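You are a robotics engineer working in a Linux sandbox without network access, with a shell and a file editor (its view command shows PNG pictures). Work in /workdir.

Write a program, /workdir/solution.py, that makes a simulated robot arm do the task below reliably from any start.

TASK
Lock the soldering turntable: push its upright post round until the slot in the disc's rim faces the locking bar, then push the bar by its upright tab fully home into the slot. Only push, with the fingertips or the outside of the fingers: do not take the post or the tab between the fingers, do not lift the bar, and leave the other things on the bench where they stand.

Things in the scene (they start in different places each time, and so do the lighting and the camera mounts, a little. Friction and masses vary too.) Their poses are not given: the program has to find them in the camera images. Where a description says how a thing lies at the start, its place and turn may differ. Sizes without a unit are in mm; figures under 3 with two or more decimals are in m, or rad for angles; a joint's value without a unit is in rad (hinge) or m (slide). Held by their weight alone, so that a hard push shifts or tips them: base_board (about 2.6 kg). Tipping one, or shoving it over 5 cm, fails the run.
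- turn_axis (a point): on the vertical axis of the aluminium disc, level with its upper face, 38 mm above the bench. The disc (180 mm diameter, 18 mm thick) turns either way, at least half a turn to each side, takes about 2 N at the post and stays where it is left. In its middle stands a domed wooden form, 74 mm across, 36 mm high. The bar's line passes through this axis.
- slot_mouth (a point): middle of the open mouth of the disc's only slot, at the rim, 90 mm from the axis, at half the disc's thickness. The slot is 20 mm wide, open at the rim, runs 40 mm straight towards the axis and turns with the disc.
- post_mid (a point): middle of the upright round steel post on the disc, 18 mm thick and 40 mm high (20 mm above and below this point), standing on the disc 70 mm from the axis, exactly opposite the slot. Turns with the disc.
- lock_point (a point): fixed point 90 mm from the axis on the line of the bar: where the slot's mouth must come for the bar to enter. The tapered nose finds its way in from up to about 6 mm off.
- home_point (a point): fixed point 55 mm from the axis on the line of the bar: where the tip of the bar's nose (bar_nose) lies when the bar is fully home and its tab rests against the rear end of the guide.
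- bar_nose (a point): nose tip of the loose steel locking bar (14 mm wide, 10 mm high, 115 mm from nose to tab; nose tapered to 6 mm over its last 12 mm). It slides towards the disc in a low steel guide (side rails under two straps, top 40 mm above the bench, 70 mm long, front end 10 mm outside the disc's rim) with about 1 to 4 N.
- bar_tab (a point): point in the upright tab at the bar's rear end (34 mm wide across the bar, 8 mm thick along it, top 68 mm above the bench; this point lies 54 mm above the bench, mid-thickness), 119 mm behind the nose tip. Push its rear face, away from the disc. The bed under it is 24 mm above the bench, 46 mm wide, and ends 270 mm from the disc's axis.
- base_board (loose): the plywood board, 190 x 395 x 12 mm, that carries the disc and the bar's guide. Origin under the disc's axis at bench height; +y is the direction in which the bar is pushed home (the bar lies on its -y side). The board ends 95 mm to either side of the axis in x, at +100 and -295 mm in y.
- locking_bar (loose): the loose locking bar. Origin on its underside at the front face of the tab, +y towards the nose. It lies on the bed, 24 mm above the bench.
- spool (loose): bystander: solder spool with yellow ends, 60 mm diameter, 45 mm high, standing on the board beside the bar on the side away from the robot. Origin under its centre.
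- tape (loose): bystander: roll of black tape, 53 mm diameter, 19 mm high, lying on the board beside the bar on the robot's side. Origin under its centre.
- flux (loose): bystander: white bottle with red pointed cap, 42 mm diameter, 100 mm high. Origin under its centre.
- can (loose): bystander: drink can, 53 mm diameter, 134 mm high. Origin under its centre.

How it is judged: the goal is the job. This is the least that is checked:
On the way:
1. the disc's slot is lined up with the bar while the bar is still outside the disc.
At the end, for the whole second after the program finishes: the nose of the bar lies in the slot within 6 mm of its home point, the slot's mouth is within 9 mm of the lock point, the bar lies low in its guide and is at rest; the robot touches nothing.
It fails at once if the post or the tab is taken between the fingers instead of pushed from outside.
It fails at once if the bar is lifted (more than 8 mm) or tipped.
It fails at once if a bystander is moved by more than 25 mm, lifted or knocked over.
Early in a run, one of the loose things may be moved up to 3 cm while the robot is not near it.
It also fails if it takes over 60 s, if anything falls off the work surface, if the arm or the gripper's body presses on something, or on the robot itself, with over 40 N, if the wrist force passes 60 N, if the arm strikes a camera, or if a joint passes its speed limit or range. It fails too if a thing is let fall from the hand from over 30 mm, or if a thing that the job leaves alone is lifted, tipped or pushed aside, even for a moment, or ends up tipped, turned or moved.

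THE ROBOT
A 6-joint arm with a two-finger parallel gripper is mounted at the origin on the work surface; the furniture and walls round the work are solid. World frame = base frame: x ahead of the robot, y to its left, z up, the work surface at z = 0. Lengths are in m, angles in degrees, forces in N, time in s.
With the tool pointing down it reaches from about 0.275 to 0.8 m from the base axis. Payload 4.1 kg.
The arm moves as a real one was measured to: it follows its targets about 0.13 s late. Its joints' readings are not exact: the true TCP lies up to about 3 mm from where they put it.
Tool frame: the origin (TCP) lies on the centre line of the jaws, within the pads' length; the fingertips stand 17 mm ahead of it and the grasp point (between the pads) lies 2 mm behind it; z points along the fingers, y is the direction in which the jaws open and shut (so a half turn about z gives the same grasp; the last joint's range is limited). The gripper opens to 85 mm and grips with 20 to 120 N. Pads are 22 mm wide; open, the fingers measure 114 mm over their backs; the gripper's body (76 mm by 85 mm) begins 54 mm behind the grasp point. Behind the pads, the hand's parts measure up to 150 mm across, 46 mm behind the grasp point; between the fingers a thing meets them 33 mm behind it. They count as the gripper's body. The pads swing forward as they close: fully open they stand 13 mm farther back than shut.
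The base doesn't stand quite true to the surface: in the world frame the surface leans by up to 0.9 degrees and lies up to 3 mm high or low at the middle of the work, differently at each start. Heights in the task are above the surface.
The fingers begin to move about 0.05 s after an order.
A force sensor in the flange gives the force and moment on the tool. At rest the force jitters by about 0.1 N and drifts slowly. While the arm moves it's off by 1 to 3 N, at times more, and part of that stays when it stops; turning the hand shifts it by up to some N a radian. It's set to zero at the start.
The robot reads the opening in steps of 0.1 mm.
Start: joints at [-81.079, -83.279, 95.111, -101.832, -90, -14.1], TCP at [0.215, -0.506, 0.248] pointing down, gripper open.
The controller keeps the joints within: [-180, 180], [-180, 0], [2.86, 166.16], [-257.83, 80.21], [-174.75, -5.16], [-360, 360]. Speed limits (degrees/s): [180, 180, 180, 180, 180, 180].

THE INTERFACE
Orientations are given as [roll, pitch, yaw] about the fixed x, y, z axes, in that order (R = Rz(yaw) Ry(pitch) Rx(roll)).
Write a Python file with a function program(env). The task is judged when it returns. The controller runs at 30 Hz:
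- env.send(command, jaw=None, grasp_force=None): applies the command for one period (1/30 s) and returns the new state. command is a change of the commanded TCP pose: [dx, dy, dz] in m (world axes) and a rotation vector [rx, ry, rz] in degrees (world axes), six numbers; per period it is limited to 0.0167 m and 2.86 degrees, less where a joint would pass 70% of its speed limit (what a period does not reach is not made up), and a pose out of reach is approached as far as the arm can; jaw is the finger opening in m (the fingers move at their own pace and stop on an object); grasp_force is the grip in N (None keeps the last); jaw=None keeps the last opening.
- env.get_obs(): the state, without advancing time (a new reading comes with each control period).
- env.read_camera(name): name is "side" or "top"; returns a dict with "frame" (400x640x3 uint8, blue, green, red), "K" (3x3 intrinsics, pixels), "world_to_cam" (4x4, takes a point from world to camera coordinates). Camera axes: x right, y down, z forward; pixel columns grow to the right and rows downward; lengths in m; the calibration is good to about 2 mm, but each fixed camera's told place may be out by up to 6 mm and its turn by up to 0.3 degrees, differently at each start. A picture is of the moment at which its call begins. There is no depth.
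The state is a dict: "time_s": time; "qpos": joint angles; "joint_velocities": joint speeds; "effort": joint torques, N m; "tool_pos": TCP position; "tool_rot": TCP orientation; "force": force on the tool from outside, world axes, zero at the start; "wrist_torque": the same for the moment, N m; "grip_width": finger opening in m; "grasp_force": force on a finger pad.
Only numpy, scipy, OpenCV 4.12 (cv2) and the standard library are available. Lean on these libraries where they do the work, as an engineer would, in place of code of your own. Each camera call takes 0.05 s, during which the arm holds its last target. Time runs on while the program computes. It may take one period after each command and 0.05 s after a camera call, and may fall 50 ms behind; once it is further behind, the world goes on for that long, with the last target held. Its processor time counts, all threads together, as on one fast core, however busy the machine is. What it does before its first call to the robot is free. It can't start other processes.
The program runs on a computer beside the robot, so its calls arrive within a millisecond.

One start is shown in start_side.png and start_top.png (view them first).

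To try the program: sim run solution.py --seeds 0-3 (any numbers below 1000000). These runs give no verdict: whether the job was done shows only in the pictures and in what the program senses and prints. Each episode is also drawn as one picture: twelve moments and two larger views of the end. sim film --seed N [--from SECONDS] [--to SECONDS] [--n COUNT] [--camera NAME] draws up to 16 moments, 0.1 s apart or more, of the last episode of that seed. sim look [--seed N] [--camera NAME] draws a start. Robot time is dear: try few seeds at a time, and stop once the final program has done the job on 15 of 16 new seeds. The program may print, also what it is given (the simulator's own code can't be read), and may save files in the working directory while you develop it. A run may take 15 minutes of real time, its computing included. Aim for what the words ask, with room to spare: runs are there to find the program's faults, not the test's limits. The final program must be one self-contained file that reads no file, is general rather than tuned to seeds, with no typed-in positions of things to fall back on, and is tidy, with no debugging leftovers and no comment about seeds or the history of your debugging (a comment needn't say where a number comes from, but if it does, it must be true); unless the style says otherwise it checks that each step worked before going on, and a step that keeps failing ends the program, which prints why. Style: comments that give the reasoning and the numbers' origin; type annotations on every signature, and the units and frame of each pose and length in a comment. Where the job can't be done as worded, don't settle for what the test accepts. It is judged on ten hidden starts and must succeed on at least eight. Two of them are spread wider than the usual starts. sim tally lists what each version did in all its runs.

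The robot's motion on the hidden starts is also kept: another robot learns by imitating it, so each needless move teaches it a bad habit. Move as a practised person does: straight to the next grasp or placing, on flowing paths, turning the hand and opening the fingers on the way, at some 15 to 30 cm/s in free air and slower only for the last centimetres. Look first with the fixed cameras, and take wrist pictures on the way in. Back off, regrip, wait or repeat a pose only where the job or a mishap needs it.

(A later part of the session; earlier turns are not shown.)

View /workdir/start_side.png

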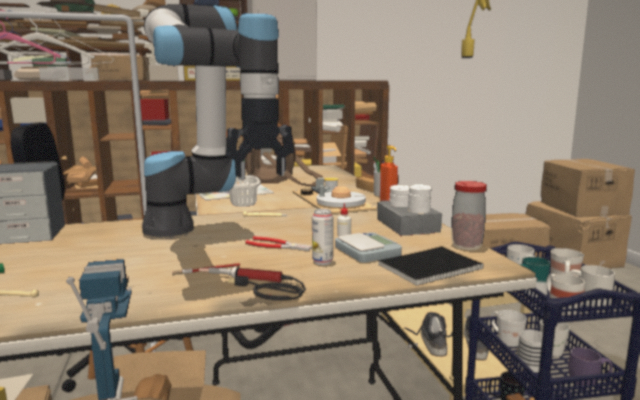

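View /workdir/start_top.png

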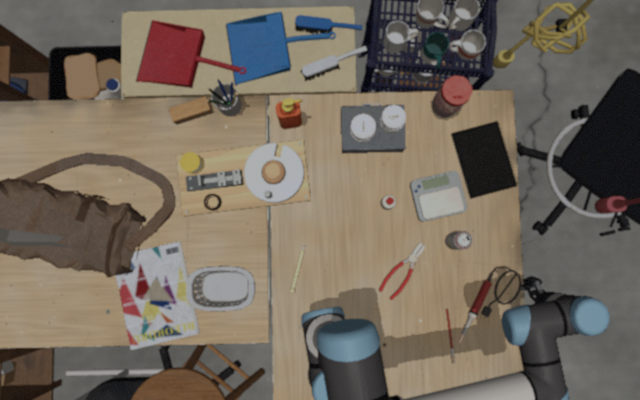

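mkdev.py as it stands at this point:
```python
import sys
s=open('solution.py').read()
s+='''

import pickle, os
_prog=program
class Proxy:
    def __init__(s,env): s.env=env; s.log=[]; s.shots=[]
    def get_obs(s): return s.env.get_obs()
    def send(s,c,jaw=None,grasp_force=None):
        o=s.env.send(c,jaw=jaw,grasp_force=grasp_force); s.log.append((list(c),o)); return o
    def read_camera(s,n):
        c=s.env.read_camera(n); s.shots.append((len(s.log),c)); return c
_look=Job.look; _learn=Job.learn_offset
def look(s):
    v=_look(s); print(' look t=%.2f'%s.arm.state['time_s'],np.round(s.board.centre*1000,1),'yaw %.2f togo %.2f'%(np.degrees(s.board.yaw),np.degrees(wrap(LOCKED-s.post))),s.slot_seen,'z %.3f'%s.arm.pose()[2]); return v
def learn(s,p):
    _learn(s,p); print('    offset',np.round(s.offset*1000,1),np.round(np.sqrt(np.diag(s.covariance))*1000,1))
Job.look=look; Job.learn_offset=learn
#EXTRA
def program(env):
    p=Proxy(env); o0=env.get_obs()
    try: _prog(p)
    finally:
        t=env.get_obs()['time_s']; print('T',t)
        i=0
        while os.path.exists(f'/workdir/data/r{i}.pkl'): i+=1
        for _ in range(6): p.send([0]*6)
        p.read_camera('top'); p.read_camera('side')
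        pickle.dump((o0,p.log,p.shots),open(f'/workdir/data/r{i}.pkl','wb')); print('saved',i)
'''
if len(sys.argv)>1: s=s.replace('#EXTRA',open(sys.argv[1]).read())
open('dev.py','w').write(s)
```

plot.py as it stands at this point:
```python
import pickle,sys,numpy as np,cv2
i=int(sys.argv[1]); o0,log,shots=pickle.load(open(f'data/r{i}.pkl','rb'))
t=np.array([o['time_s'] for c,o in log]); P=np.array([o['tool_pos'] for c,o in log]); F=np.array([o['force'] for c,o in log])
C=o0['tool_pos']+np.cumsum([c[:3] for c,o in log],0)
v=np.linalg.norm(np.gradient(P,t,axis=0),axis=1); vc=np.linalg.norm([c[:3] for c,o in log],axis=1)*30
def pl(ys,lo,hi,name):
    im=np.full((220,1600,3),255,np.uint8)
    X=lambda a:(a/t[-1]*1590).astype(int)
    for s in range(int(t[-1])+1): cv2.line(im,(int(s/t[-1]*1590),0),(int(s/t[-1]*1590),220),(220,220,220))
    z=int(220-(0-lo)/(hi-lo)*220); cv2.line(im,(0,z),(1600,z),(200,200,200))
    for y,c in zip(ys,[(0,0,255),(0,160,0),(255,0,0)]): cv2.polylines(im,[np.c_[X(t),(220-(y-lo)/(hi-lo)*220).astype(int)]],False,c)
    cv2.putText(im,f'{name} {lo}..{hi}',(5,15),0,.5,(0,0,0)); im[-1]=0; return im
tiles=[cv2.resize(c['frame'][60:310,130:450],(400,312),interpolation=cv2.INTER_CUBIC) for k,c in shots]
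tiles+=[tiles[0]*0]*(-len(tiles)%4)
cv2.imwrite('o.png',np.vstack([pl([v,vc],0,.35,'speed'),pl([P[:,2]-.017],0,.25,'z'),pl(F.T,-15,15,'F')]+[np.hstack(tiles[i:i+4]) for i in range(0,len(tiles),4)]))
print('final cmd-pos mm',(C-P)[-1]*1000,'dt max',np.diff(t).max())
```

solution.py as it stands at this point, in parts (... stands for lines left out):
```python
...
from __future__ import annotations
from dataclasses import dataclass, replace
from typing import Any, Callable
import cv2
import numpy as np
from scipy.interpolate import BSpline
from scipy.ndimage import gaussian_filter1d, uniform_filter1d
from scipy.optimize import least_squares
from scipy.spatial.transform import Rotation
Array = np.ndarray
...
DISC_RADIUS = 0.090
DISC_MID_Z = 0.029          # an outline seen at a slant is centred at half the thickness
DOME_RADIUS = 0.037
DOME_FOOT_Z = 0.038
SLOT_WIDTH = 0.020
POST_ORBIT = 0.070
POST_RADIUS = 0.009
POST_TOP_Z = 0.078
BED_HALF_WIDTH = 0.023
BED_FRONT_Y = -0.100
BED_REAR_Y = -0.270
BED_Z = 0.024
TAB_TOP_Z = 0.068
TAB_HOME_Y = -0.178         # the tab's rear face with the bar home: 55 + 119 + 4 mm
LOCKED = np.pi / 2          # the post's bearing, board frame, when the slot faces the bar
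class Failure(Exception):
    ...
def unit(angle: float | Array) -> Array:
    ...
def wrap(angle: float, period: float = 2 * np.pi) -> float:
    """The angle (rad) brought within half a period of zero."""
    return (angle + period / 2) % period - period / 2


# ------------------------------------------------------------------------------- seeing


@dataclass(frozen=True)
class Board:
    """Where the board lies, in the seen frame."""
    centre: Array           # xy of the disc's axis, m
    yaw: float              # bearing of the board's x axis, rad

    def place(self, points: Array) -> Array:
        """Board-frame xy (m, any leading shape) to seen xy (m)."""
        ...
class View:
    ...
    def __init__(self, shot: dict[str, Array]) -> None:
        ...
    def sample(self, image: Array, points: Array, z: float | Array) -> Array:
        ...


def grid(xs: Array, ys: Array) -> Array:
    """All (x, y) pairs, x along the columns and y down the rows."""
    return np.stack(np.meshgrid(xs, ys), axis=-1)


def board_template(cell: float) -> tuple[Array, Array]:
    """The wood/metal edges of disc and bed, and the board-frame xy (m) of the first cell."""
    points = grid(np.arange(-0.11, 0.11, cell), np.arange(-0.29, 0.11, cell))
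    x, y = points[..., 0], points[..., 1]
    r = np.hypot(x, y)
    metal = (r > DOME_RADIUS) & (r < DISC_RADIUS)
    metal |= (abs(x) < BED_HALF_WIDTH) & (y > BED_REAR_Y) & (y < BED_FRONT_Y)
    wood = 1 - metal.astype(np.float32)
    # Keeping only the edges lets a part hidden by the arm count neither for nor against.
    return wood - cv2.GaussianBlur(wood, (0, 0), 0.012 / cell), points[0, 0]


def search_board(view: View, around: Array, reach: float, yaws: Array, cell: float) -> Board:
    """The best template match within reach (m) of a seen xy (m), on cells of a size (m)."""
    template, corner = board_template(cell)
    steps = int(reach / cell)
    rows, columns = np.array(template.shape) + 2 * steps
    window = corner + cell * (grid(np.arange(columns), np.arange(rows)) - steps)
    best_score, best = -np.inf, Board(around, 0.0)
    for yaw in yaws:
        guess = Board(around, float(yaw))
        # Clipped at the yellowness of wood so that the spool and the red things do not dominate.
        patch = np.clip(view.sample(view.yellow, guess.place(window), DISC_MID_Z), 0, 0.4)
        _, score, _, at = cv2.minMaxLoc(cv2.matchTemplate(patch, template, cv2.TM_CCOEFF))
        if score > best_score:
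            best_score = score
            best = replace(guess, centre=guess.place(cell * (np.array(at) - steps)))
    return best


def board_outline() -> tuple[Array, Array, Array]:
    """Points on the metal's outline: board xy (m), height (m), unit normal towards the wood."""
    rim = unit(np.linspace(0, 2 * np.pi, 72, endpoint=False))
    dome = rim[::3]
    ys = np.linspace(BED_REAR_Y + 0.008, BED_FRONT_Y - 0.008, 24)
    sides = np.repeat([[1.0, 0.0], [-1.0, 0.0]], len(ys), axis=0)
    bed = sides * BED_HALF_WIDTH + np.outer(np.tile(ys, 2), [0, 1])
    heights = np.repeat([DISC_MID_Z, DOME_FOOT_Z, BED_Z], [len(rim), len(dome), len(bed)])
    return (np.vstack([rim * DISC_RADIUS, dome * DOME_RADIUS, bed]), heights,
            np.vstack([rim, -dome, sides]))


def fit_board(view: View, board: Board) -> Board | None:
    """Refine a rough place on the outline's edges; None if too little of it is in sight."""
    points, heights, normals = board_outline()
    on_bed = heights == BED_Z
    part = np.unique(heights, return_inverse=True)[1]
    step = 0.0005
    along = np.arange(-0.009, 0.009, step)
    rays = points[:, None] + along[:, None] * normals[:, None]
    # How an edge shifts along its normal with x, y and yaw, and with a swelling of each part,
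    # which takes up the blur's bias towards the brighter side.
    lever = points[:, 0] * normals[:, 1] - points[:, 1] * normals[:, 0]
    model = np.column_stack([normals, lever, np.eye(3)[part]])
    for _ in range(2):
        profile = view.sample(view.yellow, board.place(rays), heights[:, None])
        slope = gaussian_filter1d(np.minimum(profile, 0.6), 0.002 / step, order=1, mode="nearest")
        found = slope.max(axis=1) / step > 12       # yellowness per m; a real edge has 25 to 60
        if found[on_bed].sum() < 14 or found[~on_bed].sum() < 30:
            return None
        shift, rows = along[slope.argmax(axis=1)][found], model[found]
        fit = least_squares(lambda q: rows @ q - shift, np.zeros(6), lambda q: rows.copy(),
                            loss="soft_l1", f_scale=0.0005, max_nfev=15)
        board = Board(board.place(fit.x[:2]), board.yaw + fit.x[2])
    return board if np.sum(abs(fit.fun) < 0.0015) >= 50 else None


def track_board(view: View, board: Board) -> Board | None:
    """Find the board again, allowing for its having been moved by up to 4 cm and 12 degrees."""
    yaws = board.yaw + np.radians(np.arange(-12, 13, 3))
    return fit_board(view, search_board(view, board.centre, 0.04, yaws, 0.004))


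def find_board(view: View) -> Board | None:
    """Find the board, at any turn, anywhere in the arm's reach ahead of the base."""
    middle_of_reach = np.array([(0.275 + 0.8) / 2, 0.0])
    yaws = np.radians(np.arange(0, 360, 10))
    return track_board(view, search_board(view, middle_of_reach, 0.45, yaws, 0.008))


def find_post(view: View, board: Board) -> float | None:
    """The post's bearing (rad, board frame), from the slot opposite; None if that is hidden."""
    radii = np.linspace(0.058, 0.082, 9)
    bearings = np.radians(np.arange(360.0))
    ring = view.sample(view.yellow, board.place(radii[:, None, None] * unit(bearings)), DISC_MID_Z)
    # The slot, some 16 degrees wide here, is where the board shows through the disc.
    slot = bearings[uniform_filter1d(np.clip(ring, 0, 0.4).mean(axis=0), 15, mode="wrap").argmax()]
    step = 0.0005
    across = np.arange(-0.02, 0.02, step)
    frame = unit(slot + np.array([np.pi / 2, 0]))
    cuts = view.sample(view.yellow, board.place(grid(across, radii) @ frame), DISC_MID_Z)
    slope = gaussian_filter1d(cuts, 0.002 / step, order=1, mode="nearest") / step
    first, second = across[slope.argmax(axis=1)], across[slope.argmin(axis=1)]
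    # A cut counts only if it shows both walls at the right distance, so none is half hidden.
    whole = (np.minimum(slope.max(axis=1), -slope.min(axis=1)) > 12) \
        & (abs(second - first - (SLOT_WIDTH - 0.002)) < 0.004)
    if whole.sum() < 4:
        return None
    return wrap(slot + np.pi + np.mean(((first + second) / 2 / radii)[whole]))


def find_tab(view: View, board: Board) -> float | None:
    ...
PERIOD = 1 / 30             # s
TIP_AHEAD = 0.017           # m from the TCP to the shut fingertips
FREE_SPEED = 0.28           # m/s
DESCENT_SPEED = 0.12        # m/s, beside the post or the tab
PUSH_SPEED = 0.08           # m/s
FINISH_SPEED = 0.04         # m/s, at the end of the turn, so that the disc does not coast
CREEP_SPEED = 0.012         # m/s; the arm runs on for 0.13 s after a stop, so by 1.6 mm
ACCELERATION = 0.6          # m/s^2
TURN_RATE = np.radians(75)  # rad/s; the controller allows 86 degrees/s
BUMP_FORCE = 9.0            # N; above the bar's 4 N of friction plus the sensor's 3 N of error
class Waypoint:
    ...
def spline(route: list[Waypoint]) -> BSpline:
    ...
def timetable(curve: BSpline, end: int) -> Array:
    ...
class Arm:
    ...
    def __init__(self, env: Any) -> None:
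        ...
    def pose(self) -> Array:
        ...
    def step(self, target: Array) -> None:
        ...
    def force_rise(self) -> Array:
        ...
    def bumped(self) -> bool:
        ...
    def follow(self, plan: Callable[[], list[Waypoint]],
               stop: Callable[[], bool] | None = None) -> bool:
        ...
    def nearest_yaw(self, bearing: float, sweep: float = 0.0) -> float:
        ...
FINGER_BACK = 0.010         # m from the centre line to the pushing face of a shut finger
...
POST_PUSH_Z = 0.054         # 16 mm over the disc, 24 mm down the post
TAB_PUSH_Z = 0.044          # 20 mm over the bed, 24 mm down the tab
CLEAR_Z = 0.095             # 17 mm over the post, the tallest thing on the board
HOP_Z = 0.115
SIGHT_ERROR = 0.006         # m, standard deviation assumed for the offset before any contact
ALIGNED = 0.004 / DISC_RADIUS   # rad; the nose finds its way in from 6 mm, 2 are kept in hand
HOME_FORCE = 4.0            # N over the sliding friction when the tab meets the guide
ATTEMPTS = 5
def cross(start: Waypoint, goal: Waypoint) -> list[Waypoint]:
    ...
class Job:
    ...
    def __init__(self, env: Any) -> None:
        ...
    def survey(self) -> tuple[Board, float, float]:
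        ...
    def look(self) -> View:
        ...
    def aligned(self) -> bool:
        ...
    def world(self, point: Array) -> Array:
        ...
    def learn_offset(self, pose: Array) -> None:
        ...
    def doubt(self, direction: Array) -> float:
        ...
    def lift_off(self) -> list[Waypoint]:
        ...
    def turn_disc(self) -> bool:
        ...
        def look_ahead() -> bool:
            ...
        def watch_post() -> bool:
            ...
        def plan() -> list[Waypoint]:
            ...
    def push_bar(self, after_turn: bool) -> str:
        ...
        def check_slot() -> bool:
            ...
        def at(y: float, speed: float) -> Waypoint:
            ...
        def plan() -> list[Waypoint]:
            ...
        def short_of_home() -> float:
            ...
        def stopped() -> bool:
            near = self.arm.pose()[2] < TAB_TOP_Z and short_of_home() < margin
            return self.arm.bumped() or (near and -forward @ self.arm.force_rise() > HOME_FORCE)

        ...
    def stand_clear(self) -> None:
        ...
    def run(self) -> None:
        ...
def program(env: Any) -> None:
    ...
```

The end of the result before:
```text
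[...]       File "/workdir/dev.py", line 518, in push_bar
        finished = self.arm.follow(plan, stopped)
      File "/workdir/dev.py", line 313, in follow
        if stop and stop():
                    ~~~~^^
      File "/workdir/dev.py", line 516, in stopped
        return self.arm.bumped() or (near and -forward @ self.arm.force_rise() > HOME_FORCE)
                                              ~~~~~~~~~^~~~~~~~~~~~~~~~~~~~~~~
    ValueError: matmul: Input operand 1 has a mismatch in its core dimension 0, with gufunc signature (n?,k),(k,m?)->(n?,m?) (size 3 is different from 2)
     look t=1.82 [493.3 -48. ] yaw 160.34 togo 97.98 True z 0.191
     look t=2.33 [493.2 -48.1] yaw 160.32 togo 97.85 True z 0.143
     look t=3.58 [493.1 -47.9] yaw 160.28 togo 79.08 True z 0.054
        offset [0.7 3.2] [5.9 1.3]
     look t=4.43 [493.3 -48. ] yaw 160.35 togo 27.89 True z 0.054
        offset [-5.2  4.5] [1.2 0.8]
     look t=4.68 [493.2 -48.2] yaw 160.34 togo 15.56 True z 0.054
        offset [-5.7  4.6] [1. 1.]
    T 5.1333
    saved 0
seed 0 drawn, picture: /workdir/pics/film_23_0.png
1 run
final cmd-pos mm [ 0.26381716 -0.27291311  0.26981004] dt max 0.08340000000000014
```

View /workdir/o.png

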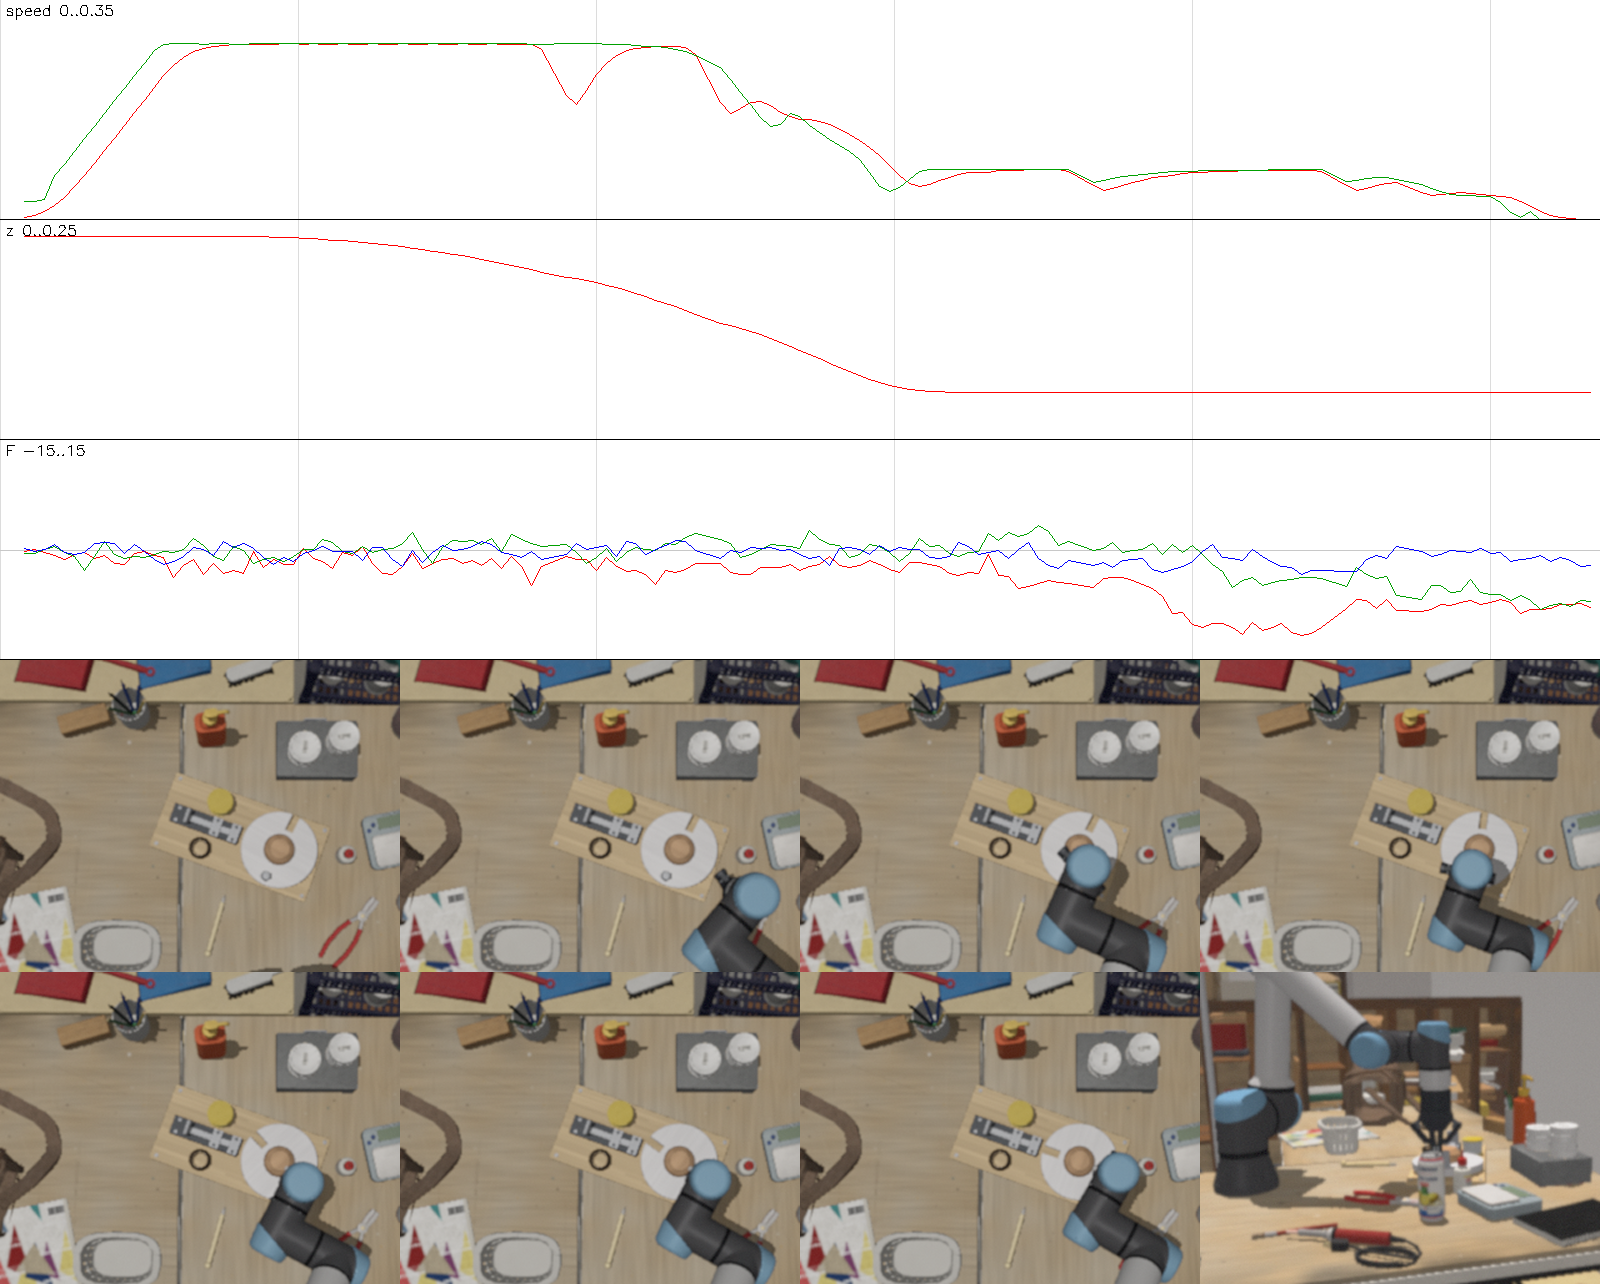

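```bash
cd /workdir; python3 - <<'E'
s=open('solution.py').read()
s=s.replace("""            near = self.arm.pose()[2] < TAB_TOP_Z and short_of_home() < margin
            return self.arm.bumped() or (near and -forward @ self.arm.force_rise() > HOME_FORCE)
""","""            near = self.arm.pose()[2] < TAB_TOP_Z and abs(short_of_home()) < margin + 0.003
            return self.arm.bumped() or (near and -forward @ self.arm.force_rise()[:2] > HOME_FORCE)
""")
open('solution.py','w').write(s)
E
python3 mkdev.py; sim run dev.py --seeds 0-1; python3 plot.py 1; cp o.png o2.png; python3 plot.py 2
```

View /workdir/o2.png

View /workdir/o.png

```text
seed 0: ran (10.95 s)
  peaks (forces smoothed over 0.04 s; joint_speed as a share of its limit): {'wrist_N': 9.59, 'joint_speed': 0.59}
  printed:
     look t=1.82 [493.3 -48. ] yaw 160.34 togo 97.98 True z 0.191
     look t=2.33 [493.2 -48.1] yaw 160.32 togo 97.85 True z 0.143
     look t=3.58 [493.1 -47.9] yaw 160.28 togo 79.08 True z 0.054
        offset [0.7 3.2] [5.9 1.3]
     look t=4.43 [493.3 -48. ] yaw 160.35 togo 27.89 True z 0.054
        offset [-5.2  4.5] [1.2 0.8]
     look t=4.68 [493.2 -48.2] yaw 160.34 togo 15.56 True z 0.054
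        offset [-5.7  4.6] [1. 1.]
     look t=5.33 [493.4 -47.9] yaw 160.35 togo 0.06 True z 0.059
        offset [-5.6  4.6] [0.7 1.2]
    finished False short 0.0009237915981063649 0.005057283160635321
    Locked: the slot faces the bar and the bar is home.
    T 9.35
    saved 1
seed 1: ran (11.82 s)
  peaks (forces smoothed over 0.04 s; joint_speed as a share of its limit): {'wrist_N': 7.88, 'joint_speed': 0.32}
  printed:
     look t=2.28 [518.7 114.1] yaw 187.38 togo -129.89 True z 0.206
     look t=2.97 [518.6 115.1] yaw 187.40 togo -130.44 True z 0.148
     look t=4.52 [519.4 115.1] yaw 187.60 togo -101.58 True z 0.054
        offset [ 1.2 -4.6] [5.8 1.7]
     look t=5.53 [518.6 114.8] yaw 187.39 togo -34.42 True z 0.054
        offset [ 4.8 -3.6] [1.  0.8]
     look t=5.85 [518.5 114.2] yaw 187.33 togo -17.23 True z 0.054
        offset [ 6.2 -3.4] [0.8 1. ]
     look t=6.50 [518.5 112.1] yaw 187.25 togo 0.77 True z 0.059
        offset [ 7.1 -3.7] [0.6 1.2]
    finished False short 0.0032292393633397286 0.004748103396366922
    Locked: the slot faces the bar and the bar is home.
    T 10.2167
    saved 2
seed 0 drawn, picture: /workdir/pics/film_25_0.png
seed 1 drawn, picture: /workdir/pics/film_25_1.png
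2 run
final cmd-pos mm [-0.04998515 -0.00122911  0.15315859] dt max 0.08340000000000014
final cmd-pos mm [-0.04891821 -0.02623107  0.15306976] dt max 0.08340000000000014
```

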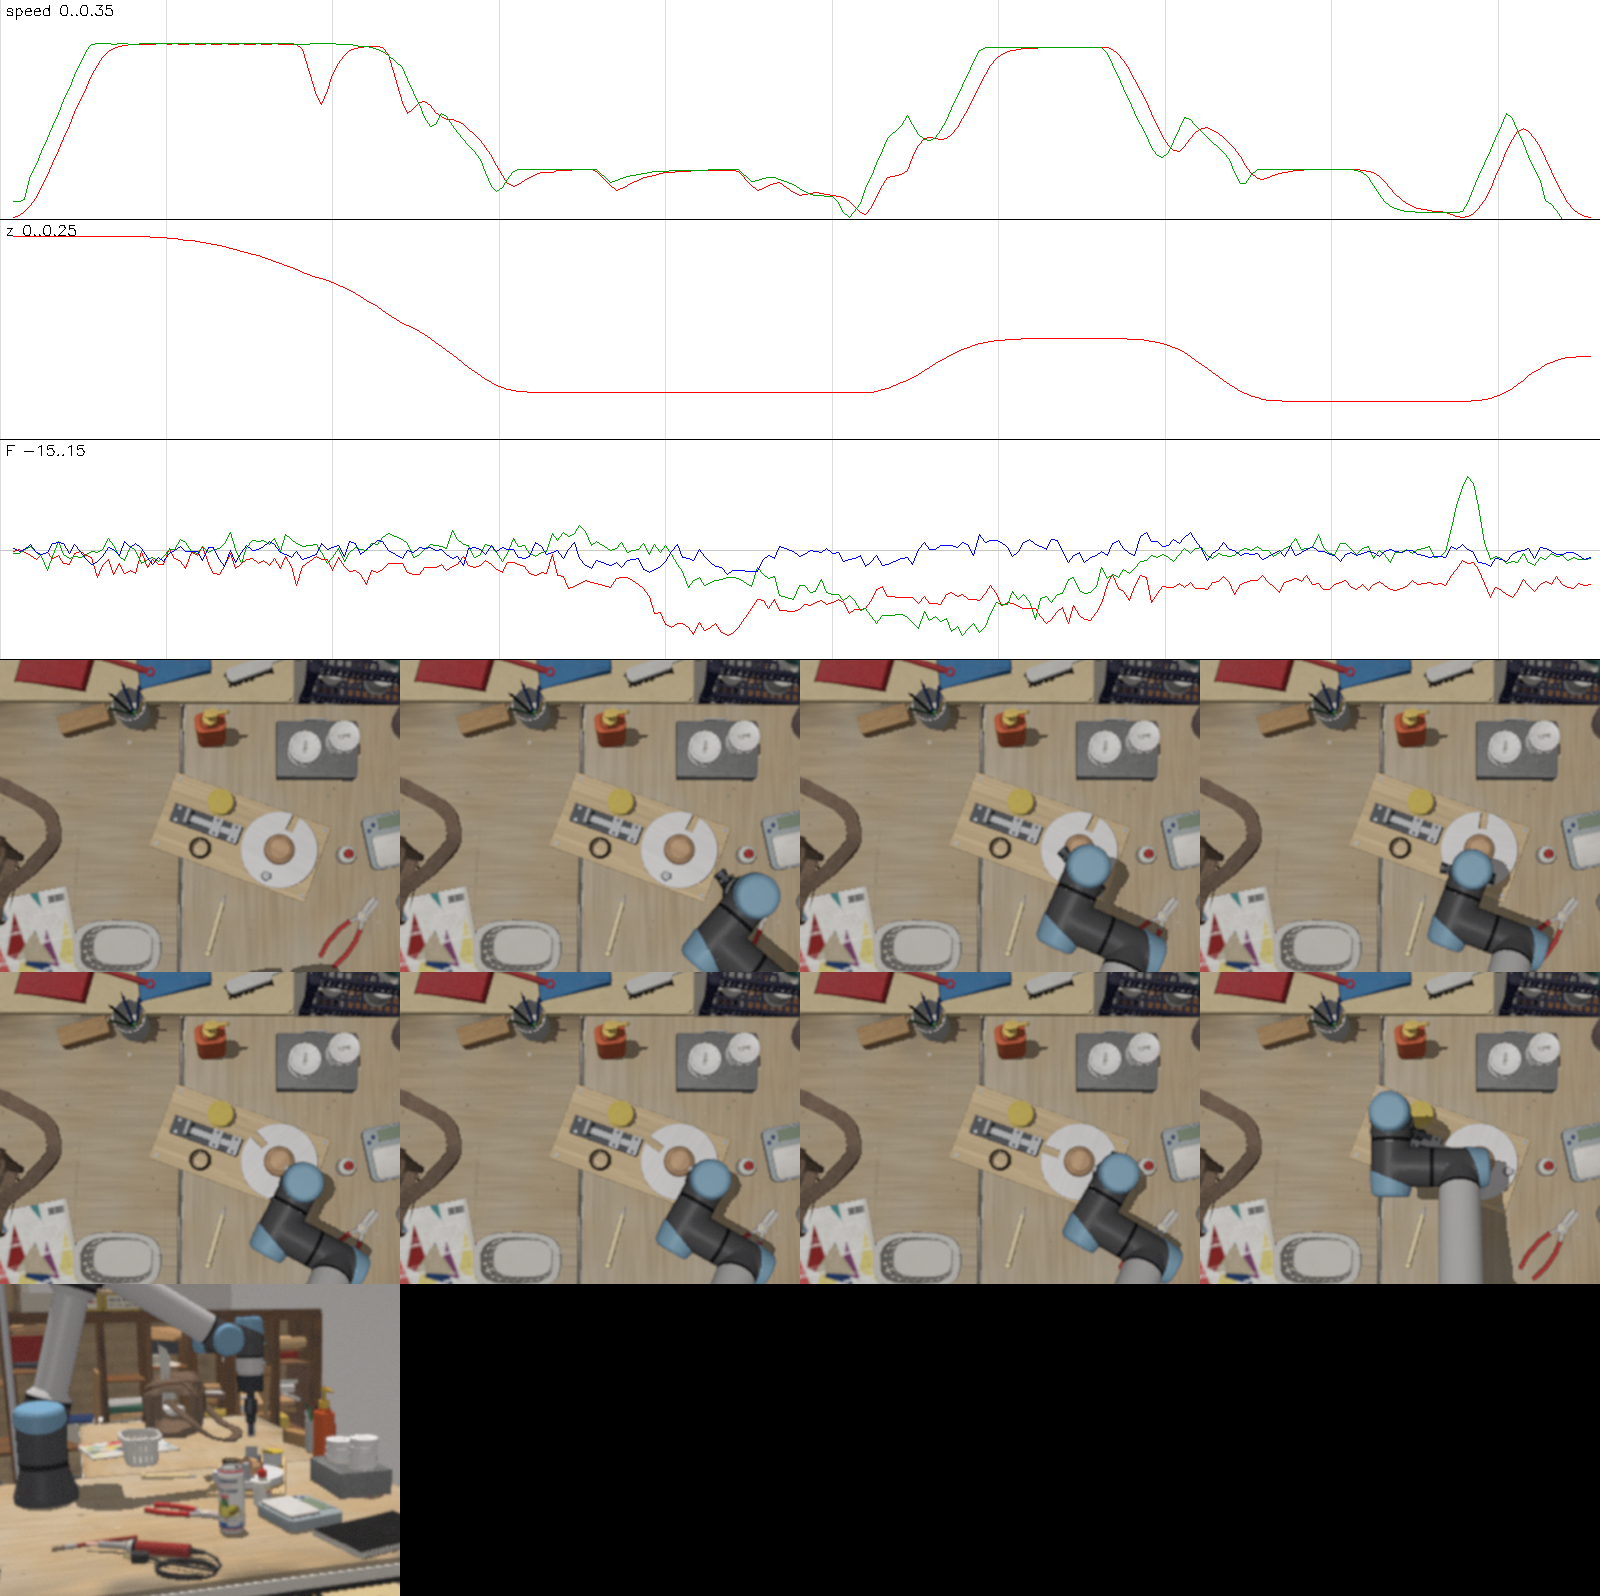

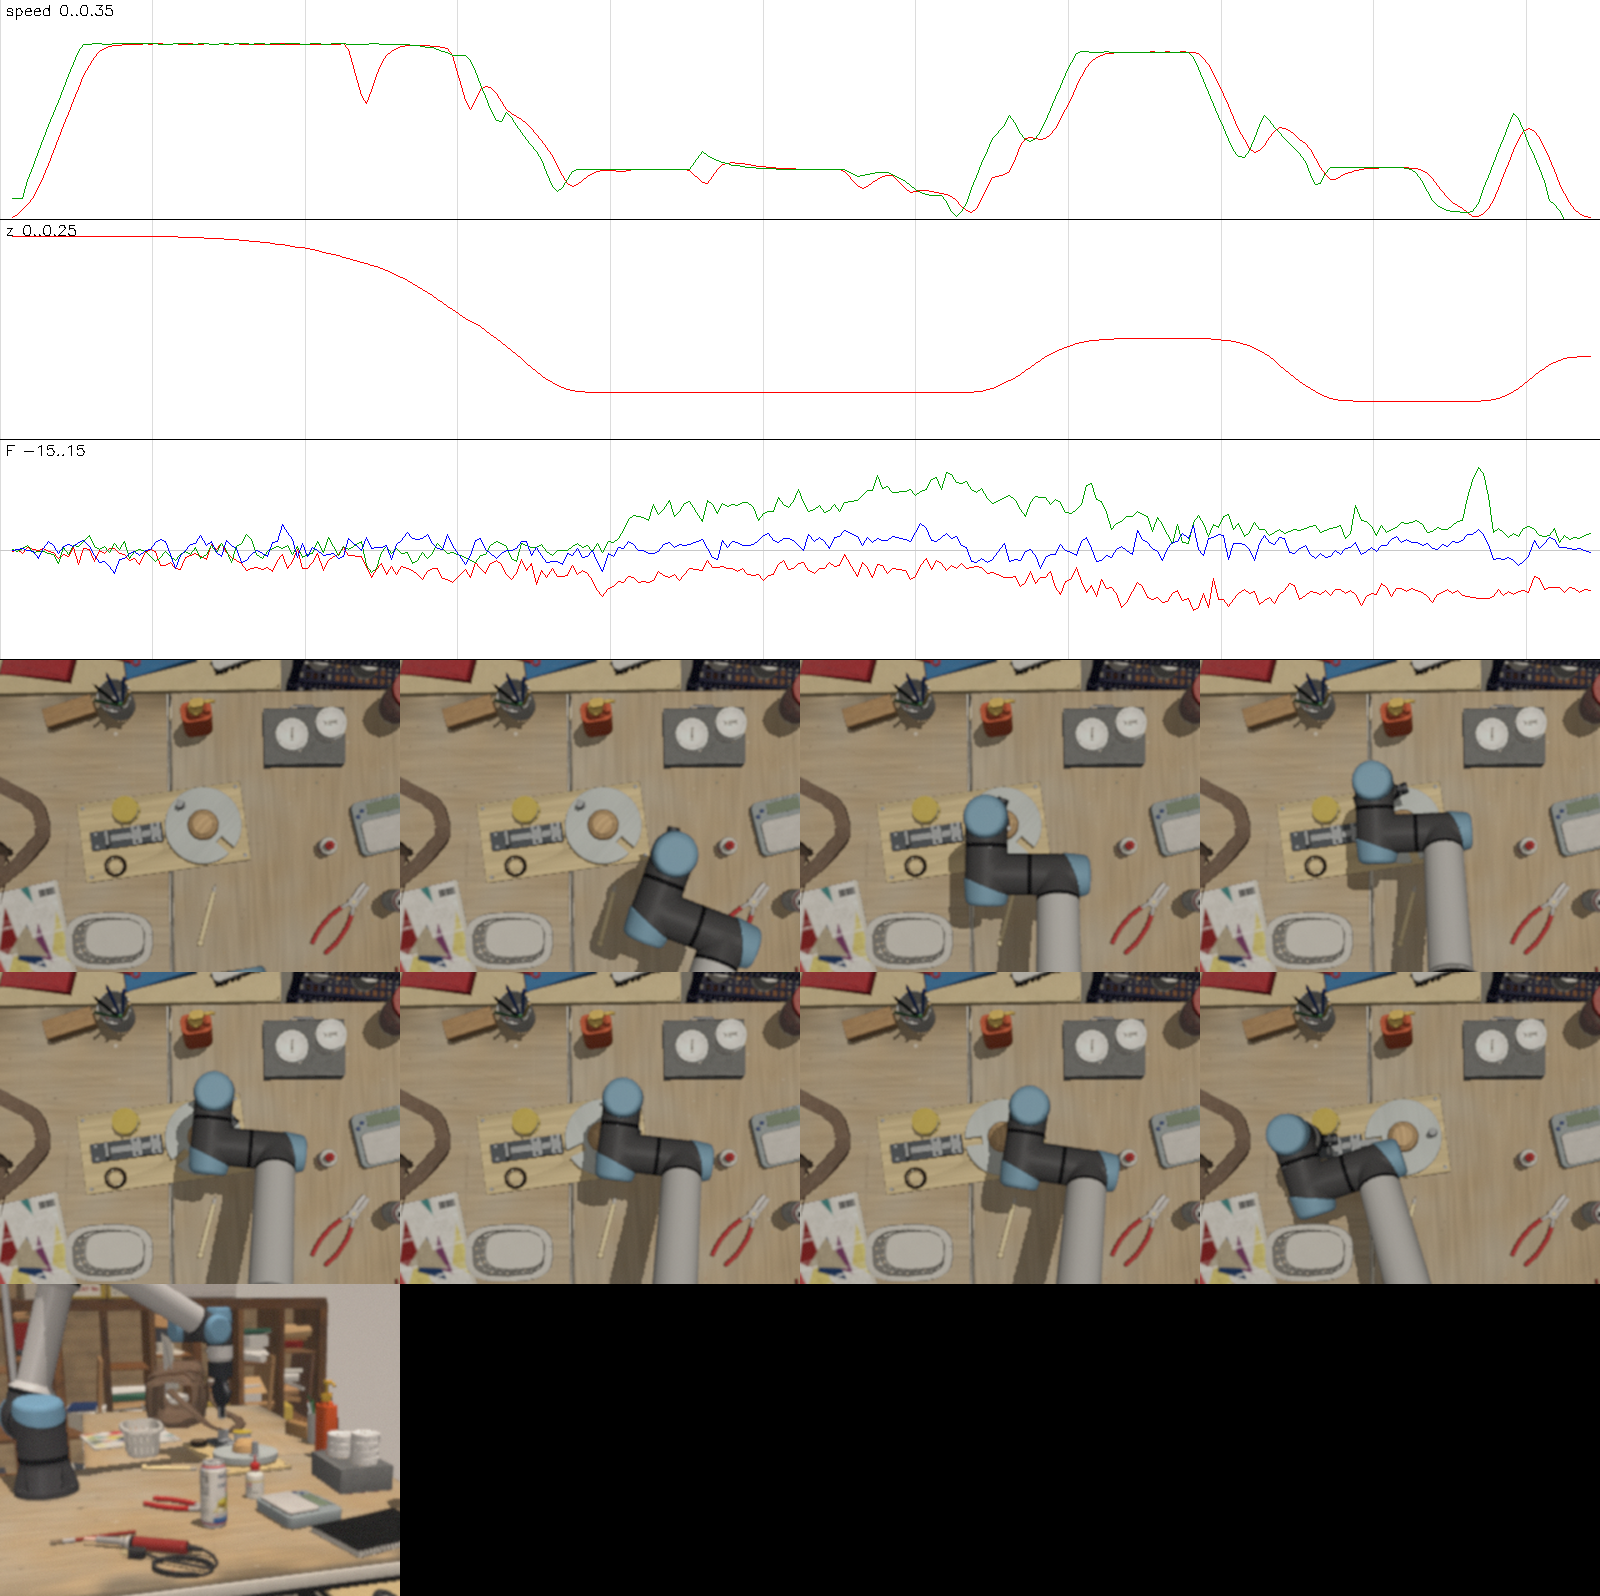

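```bash
cd /workdir; python3 - <<'E'
s=open('solution.py').read()
s=s.replace('''    yaw: float              # bearing of the board's x axis, rad

''','''    yaw: float              # bearing of the board's x axis, rad
    swell: Array | None = None      # m that blur adds to the metal at the bed, rim and dome

''',1)
a=s.index('def search_board'); b=s.index('def board_outline')
s=s[:a]+'''def search_board(view: View, around: Board, reach: float, turns: Array, cell: float) -> Board:
    """The best template match within a reach (m) and turns (rad) of a guess, in cells (m)."""
    template, corner = board_template(cell)
    steps = int(reach / cell)
    rows, columns = np.array(template.shape) + 2 * steps
    window = corner + cell * (grid(np.arange(columns), np.arange(rows)) - steps)
    best_score, best = -np.inf, around
    for turn in turns:
        guess = replace(around, yaw=around.yaw + float(turn))
        # Clipped at the yellowness of wood so that the spool and the red things do not dominate.
        patch = np.clip(view.sample(view.yellow, guess.place(window), DISC_MID_Z), 0, 0.4)
        _, score, _, at = cv2.minMaxLoc(cv2.matchTemplate(patch, template, cv2.TM_CCOEFF))
        if score > best_score:
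            best_score = score
            best = replace(guess, centre=guess.place(cell * (np.array(at) - steps)))
    return best


'''+s[b:]
a=s.index('def fit_board'); b=s.index('def find_post')
s=s[:a]+'''def fit_board(view: View, board: Board) -> Board | None:
    """Refine a rough place on the outline's edges; None if too little of it is in sight."""
    points, heights, normals = board_outline()
    part = np.unique(heights, return_inverse=True)[1]       # 0 bed, 1 rim, 2 dome
    step = 0.0005
    along = np.arange(-0.009, 0.009, step)
    # How far each edge shifts along its normal with the board's x, y and yaw.
    lever = points[:, 0] * normals[:, 1] - points[:, 1] * normals[:, 0]
    model = np.column_stack([normals, lever])
    # The swell is fitted once, in full view: on half a rim it would pass for a shift.
    swell = board.swell
    if swell is None:
        model = np.column_stack([model, np.eye(3)[part]])
    else:
        points = points + swell[part, None] * normals
    rays = points[:, None] + along[:, None] * normals[:, None]
    for _ in range(2):
        profile = view.sample(view.yellow, board.place(rays), heights[:, None])
        slope = edge_slope(np.minimum(profile, 0.6), step)
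        found = slope.max(axis=1) > EDGE_SLOPE
        if not found.any():
            return None
        shift, rows = along[slope.argmax(axis=1)][found], model[found]
        fit = least_squares(lambda q: rows @ q - shift, np.zeros(rows.shape[1]),
                            lambda q: rows.copy(), loss="soft_l1", f_scale=0.0005, max_nfev=15)
        board = Board(board.place(fit.x[:2]), board.yaw + fit.x[2],
                      fit.x[3:] if swell is None else swell)
    # Trusted if a third of the bed's edge and of the rim lie within half a pixel of the fit.
    agree = np.bincount(part[found][abs(fit.fun) < 0.0015], minlength=3) / np.bincount(part)
    return board if min(agree[:2]) > 1 / 3 else None


def track_board(view: View, board: Board) -> Board | None:
    """Find the board again, allowing for its having been moved by up to 4 cm and 12 degrees."""
    turns = np.radians(np.arange(-12, 13, 3))
    return fit_board(view, search_board(view, board, 0.04, turns, 0.004))


def find_board(view: View) -> Board | None:
    """Find the board, at any turn, anywhere in the arm's reach ahead of the base."""
    middle_of_reach = Board(np.array([(0.275 + 0.8) / 2, 0.0]), 0.0)
    turns = np.radians(np.arange(0, 360, 10))
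    return track_board(view, search_board(view, middle_of_reach, 0.45, turns, 0.008))


'''+s[b:]
s=s.replace('''def board_template''','''def edge_slope(profiles: Array, step: float) -> Array:
    """The slope (per m) along rows sampled every step (m), smoothed over 2 mm against noise."""
    return gaussian_filter1d(profiles, 0.002 / step, order=1, mode="nearest") / step


def board_template''')
s=s.replace('''gaussian_filter1d(cuts, 0.002 / step, order=1, mode="nearest") / step''','edge_slope(cuts, step)')
s=s.replace("-slope.min(axis=1)) > 12)","-slope.min(axis=1)) > EDGE_SLOPE)")
s=s.replace('''seeing

''','''seeing

EDGE_SLOPE = 12.0           # yellowness per m that counts as an edge between metal and wood

''',1)
open('solution.py','w').write(s)
E
cat > replay.py <<'E'
import pickle,sys,numpy as np,cv2
from solution import *
tiles=[]
for i in map(int,sys.argv[1:]):
    o0,log,shots=pickle.load(open(f'data/r{i}.pkl','rb'))
    shots=[s for s in shots if abs(s[1]['K'][0,0]-538)<1]
    b=b0=find_board(View(shots[0][1])); print(i,np.round(b.swell*1000,1))
    row=[]
    for k,c in shots:
        v=View(c); n=track_board(v,b); b=n or b; p=find_post(v,b); tb=find_tab(v,b)
        print('  ',n is not None,np.round((b.centre-b0.centre)*1000,1),round(np.degrees(b.yaw-b0.yaw),2),p and round(np.degrees(wrap(LOCKED-p)),2),tb and round(tb*1000))
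        g=grid(np.arange(-.13,.11,.001),np.arange(-.11,.11,.001))[...,::-1]
        im=v.sample(c['frame'],b.place(g),0.038)
        if p is not None:
            q=-unit(p)*.1; cv2.circle(im,(int(130+q[1]*1000),int(110+q[0]*1000)),3,(0,0,255),-1)
        row.append(im)
    row=(row+[row[0]*0]*8)[:8]; tiles.append(np.hstack(row))
cv2.imwrite('o.png',np.vstack(tiles))
E
python3 replay.py 1 2
```

View /workdir/o.png

View /workdir/pics/film_25_1.png

```text
1 [-1.3  1.6  2.6]
   True [-0. -0.] -0.0 97.89 -233
   True [-0. -0.] -0.01 97.91 -233
   True [-0.1 -0.1] 0.01 97.87 -234
   True [-0.1  0.1] -0.03 79.08 -234
   True [0.1 0.1] 0.03 27.89 -234
   True [-0.1 -0.1] 0.0 15.56 -235
   True [0.1 0.1] 0.02 0.12 -234
   False [0.1 0.1] 0.02 None None
2 [-1.6  0.7  2.3]
   True [-0. -0.] 0.01 -129.87 -227
   True [ 0. -0.] 0.01 -129.89 -226
   True [0.2 0.1] 0.07 -129.75 -226
   False [0.2 0.1] 0.07 -101.72 -227
   True [-0.2 -0. ] -0.06 -34.01 -227
   True [-0.3  0.1] -0.06 -17.21 -226
   True [ 0.  -0.2] 0.01 0.49 -227
   False [ 0.  -0.2] 0.01 None -259
```

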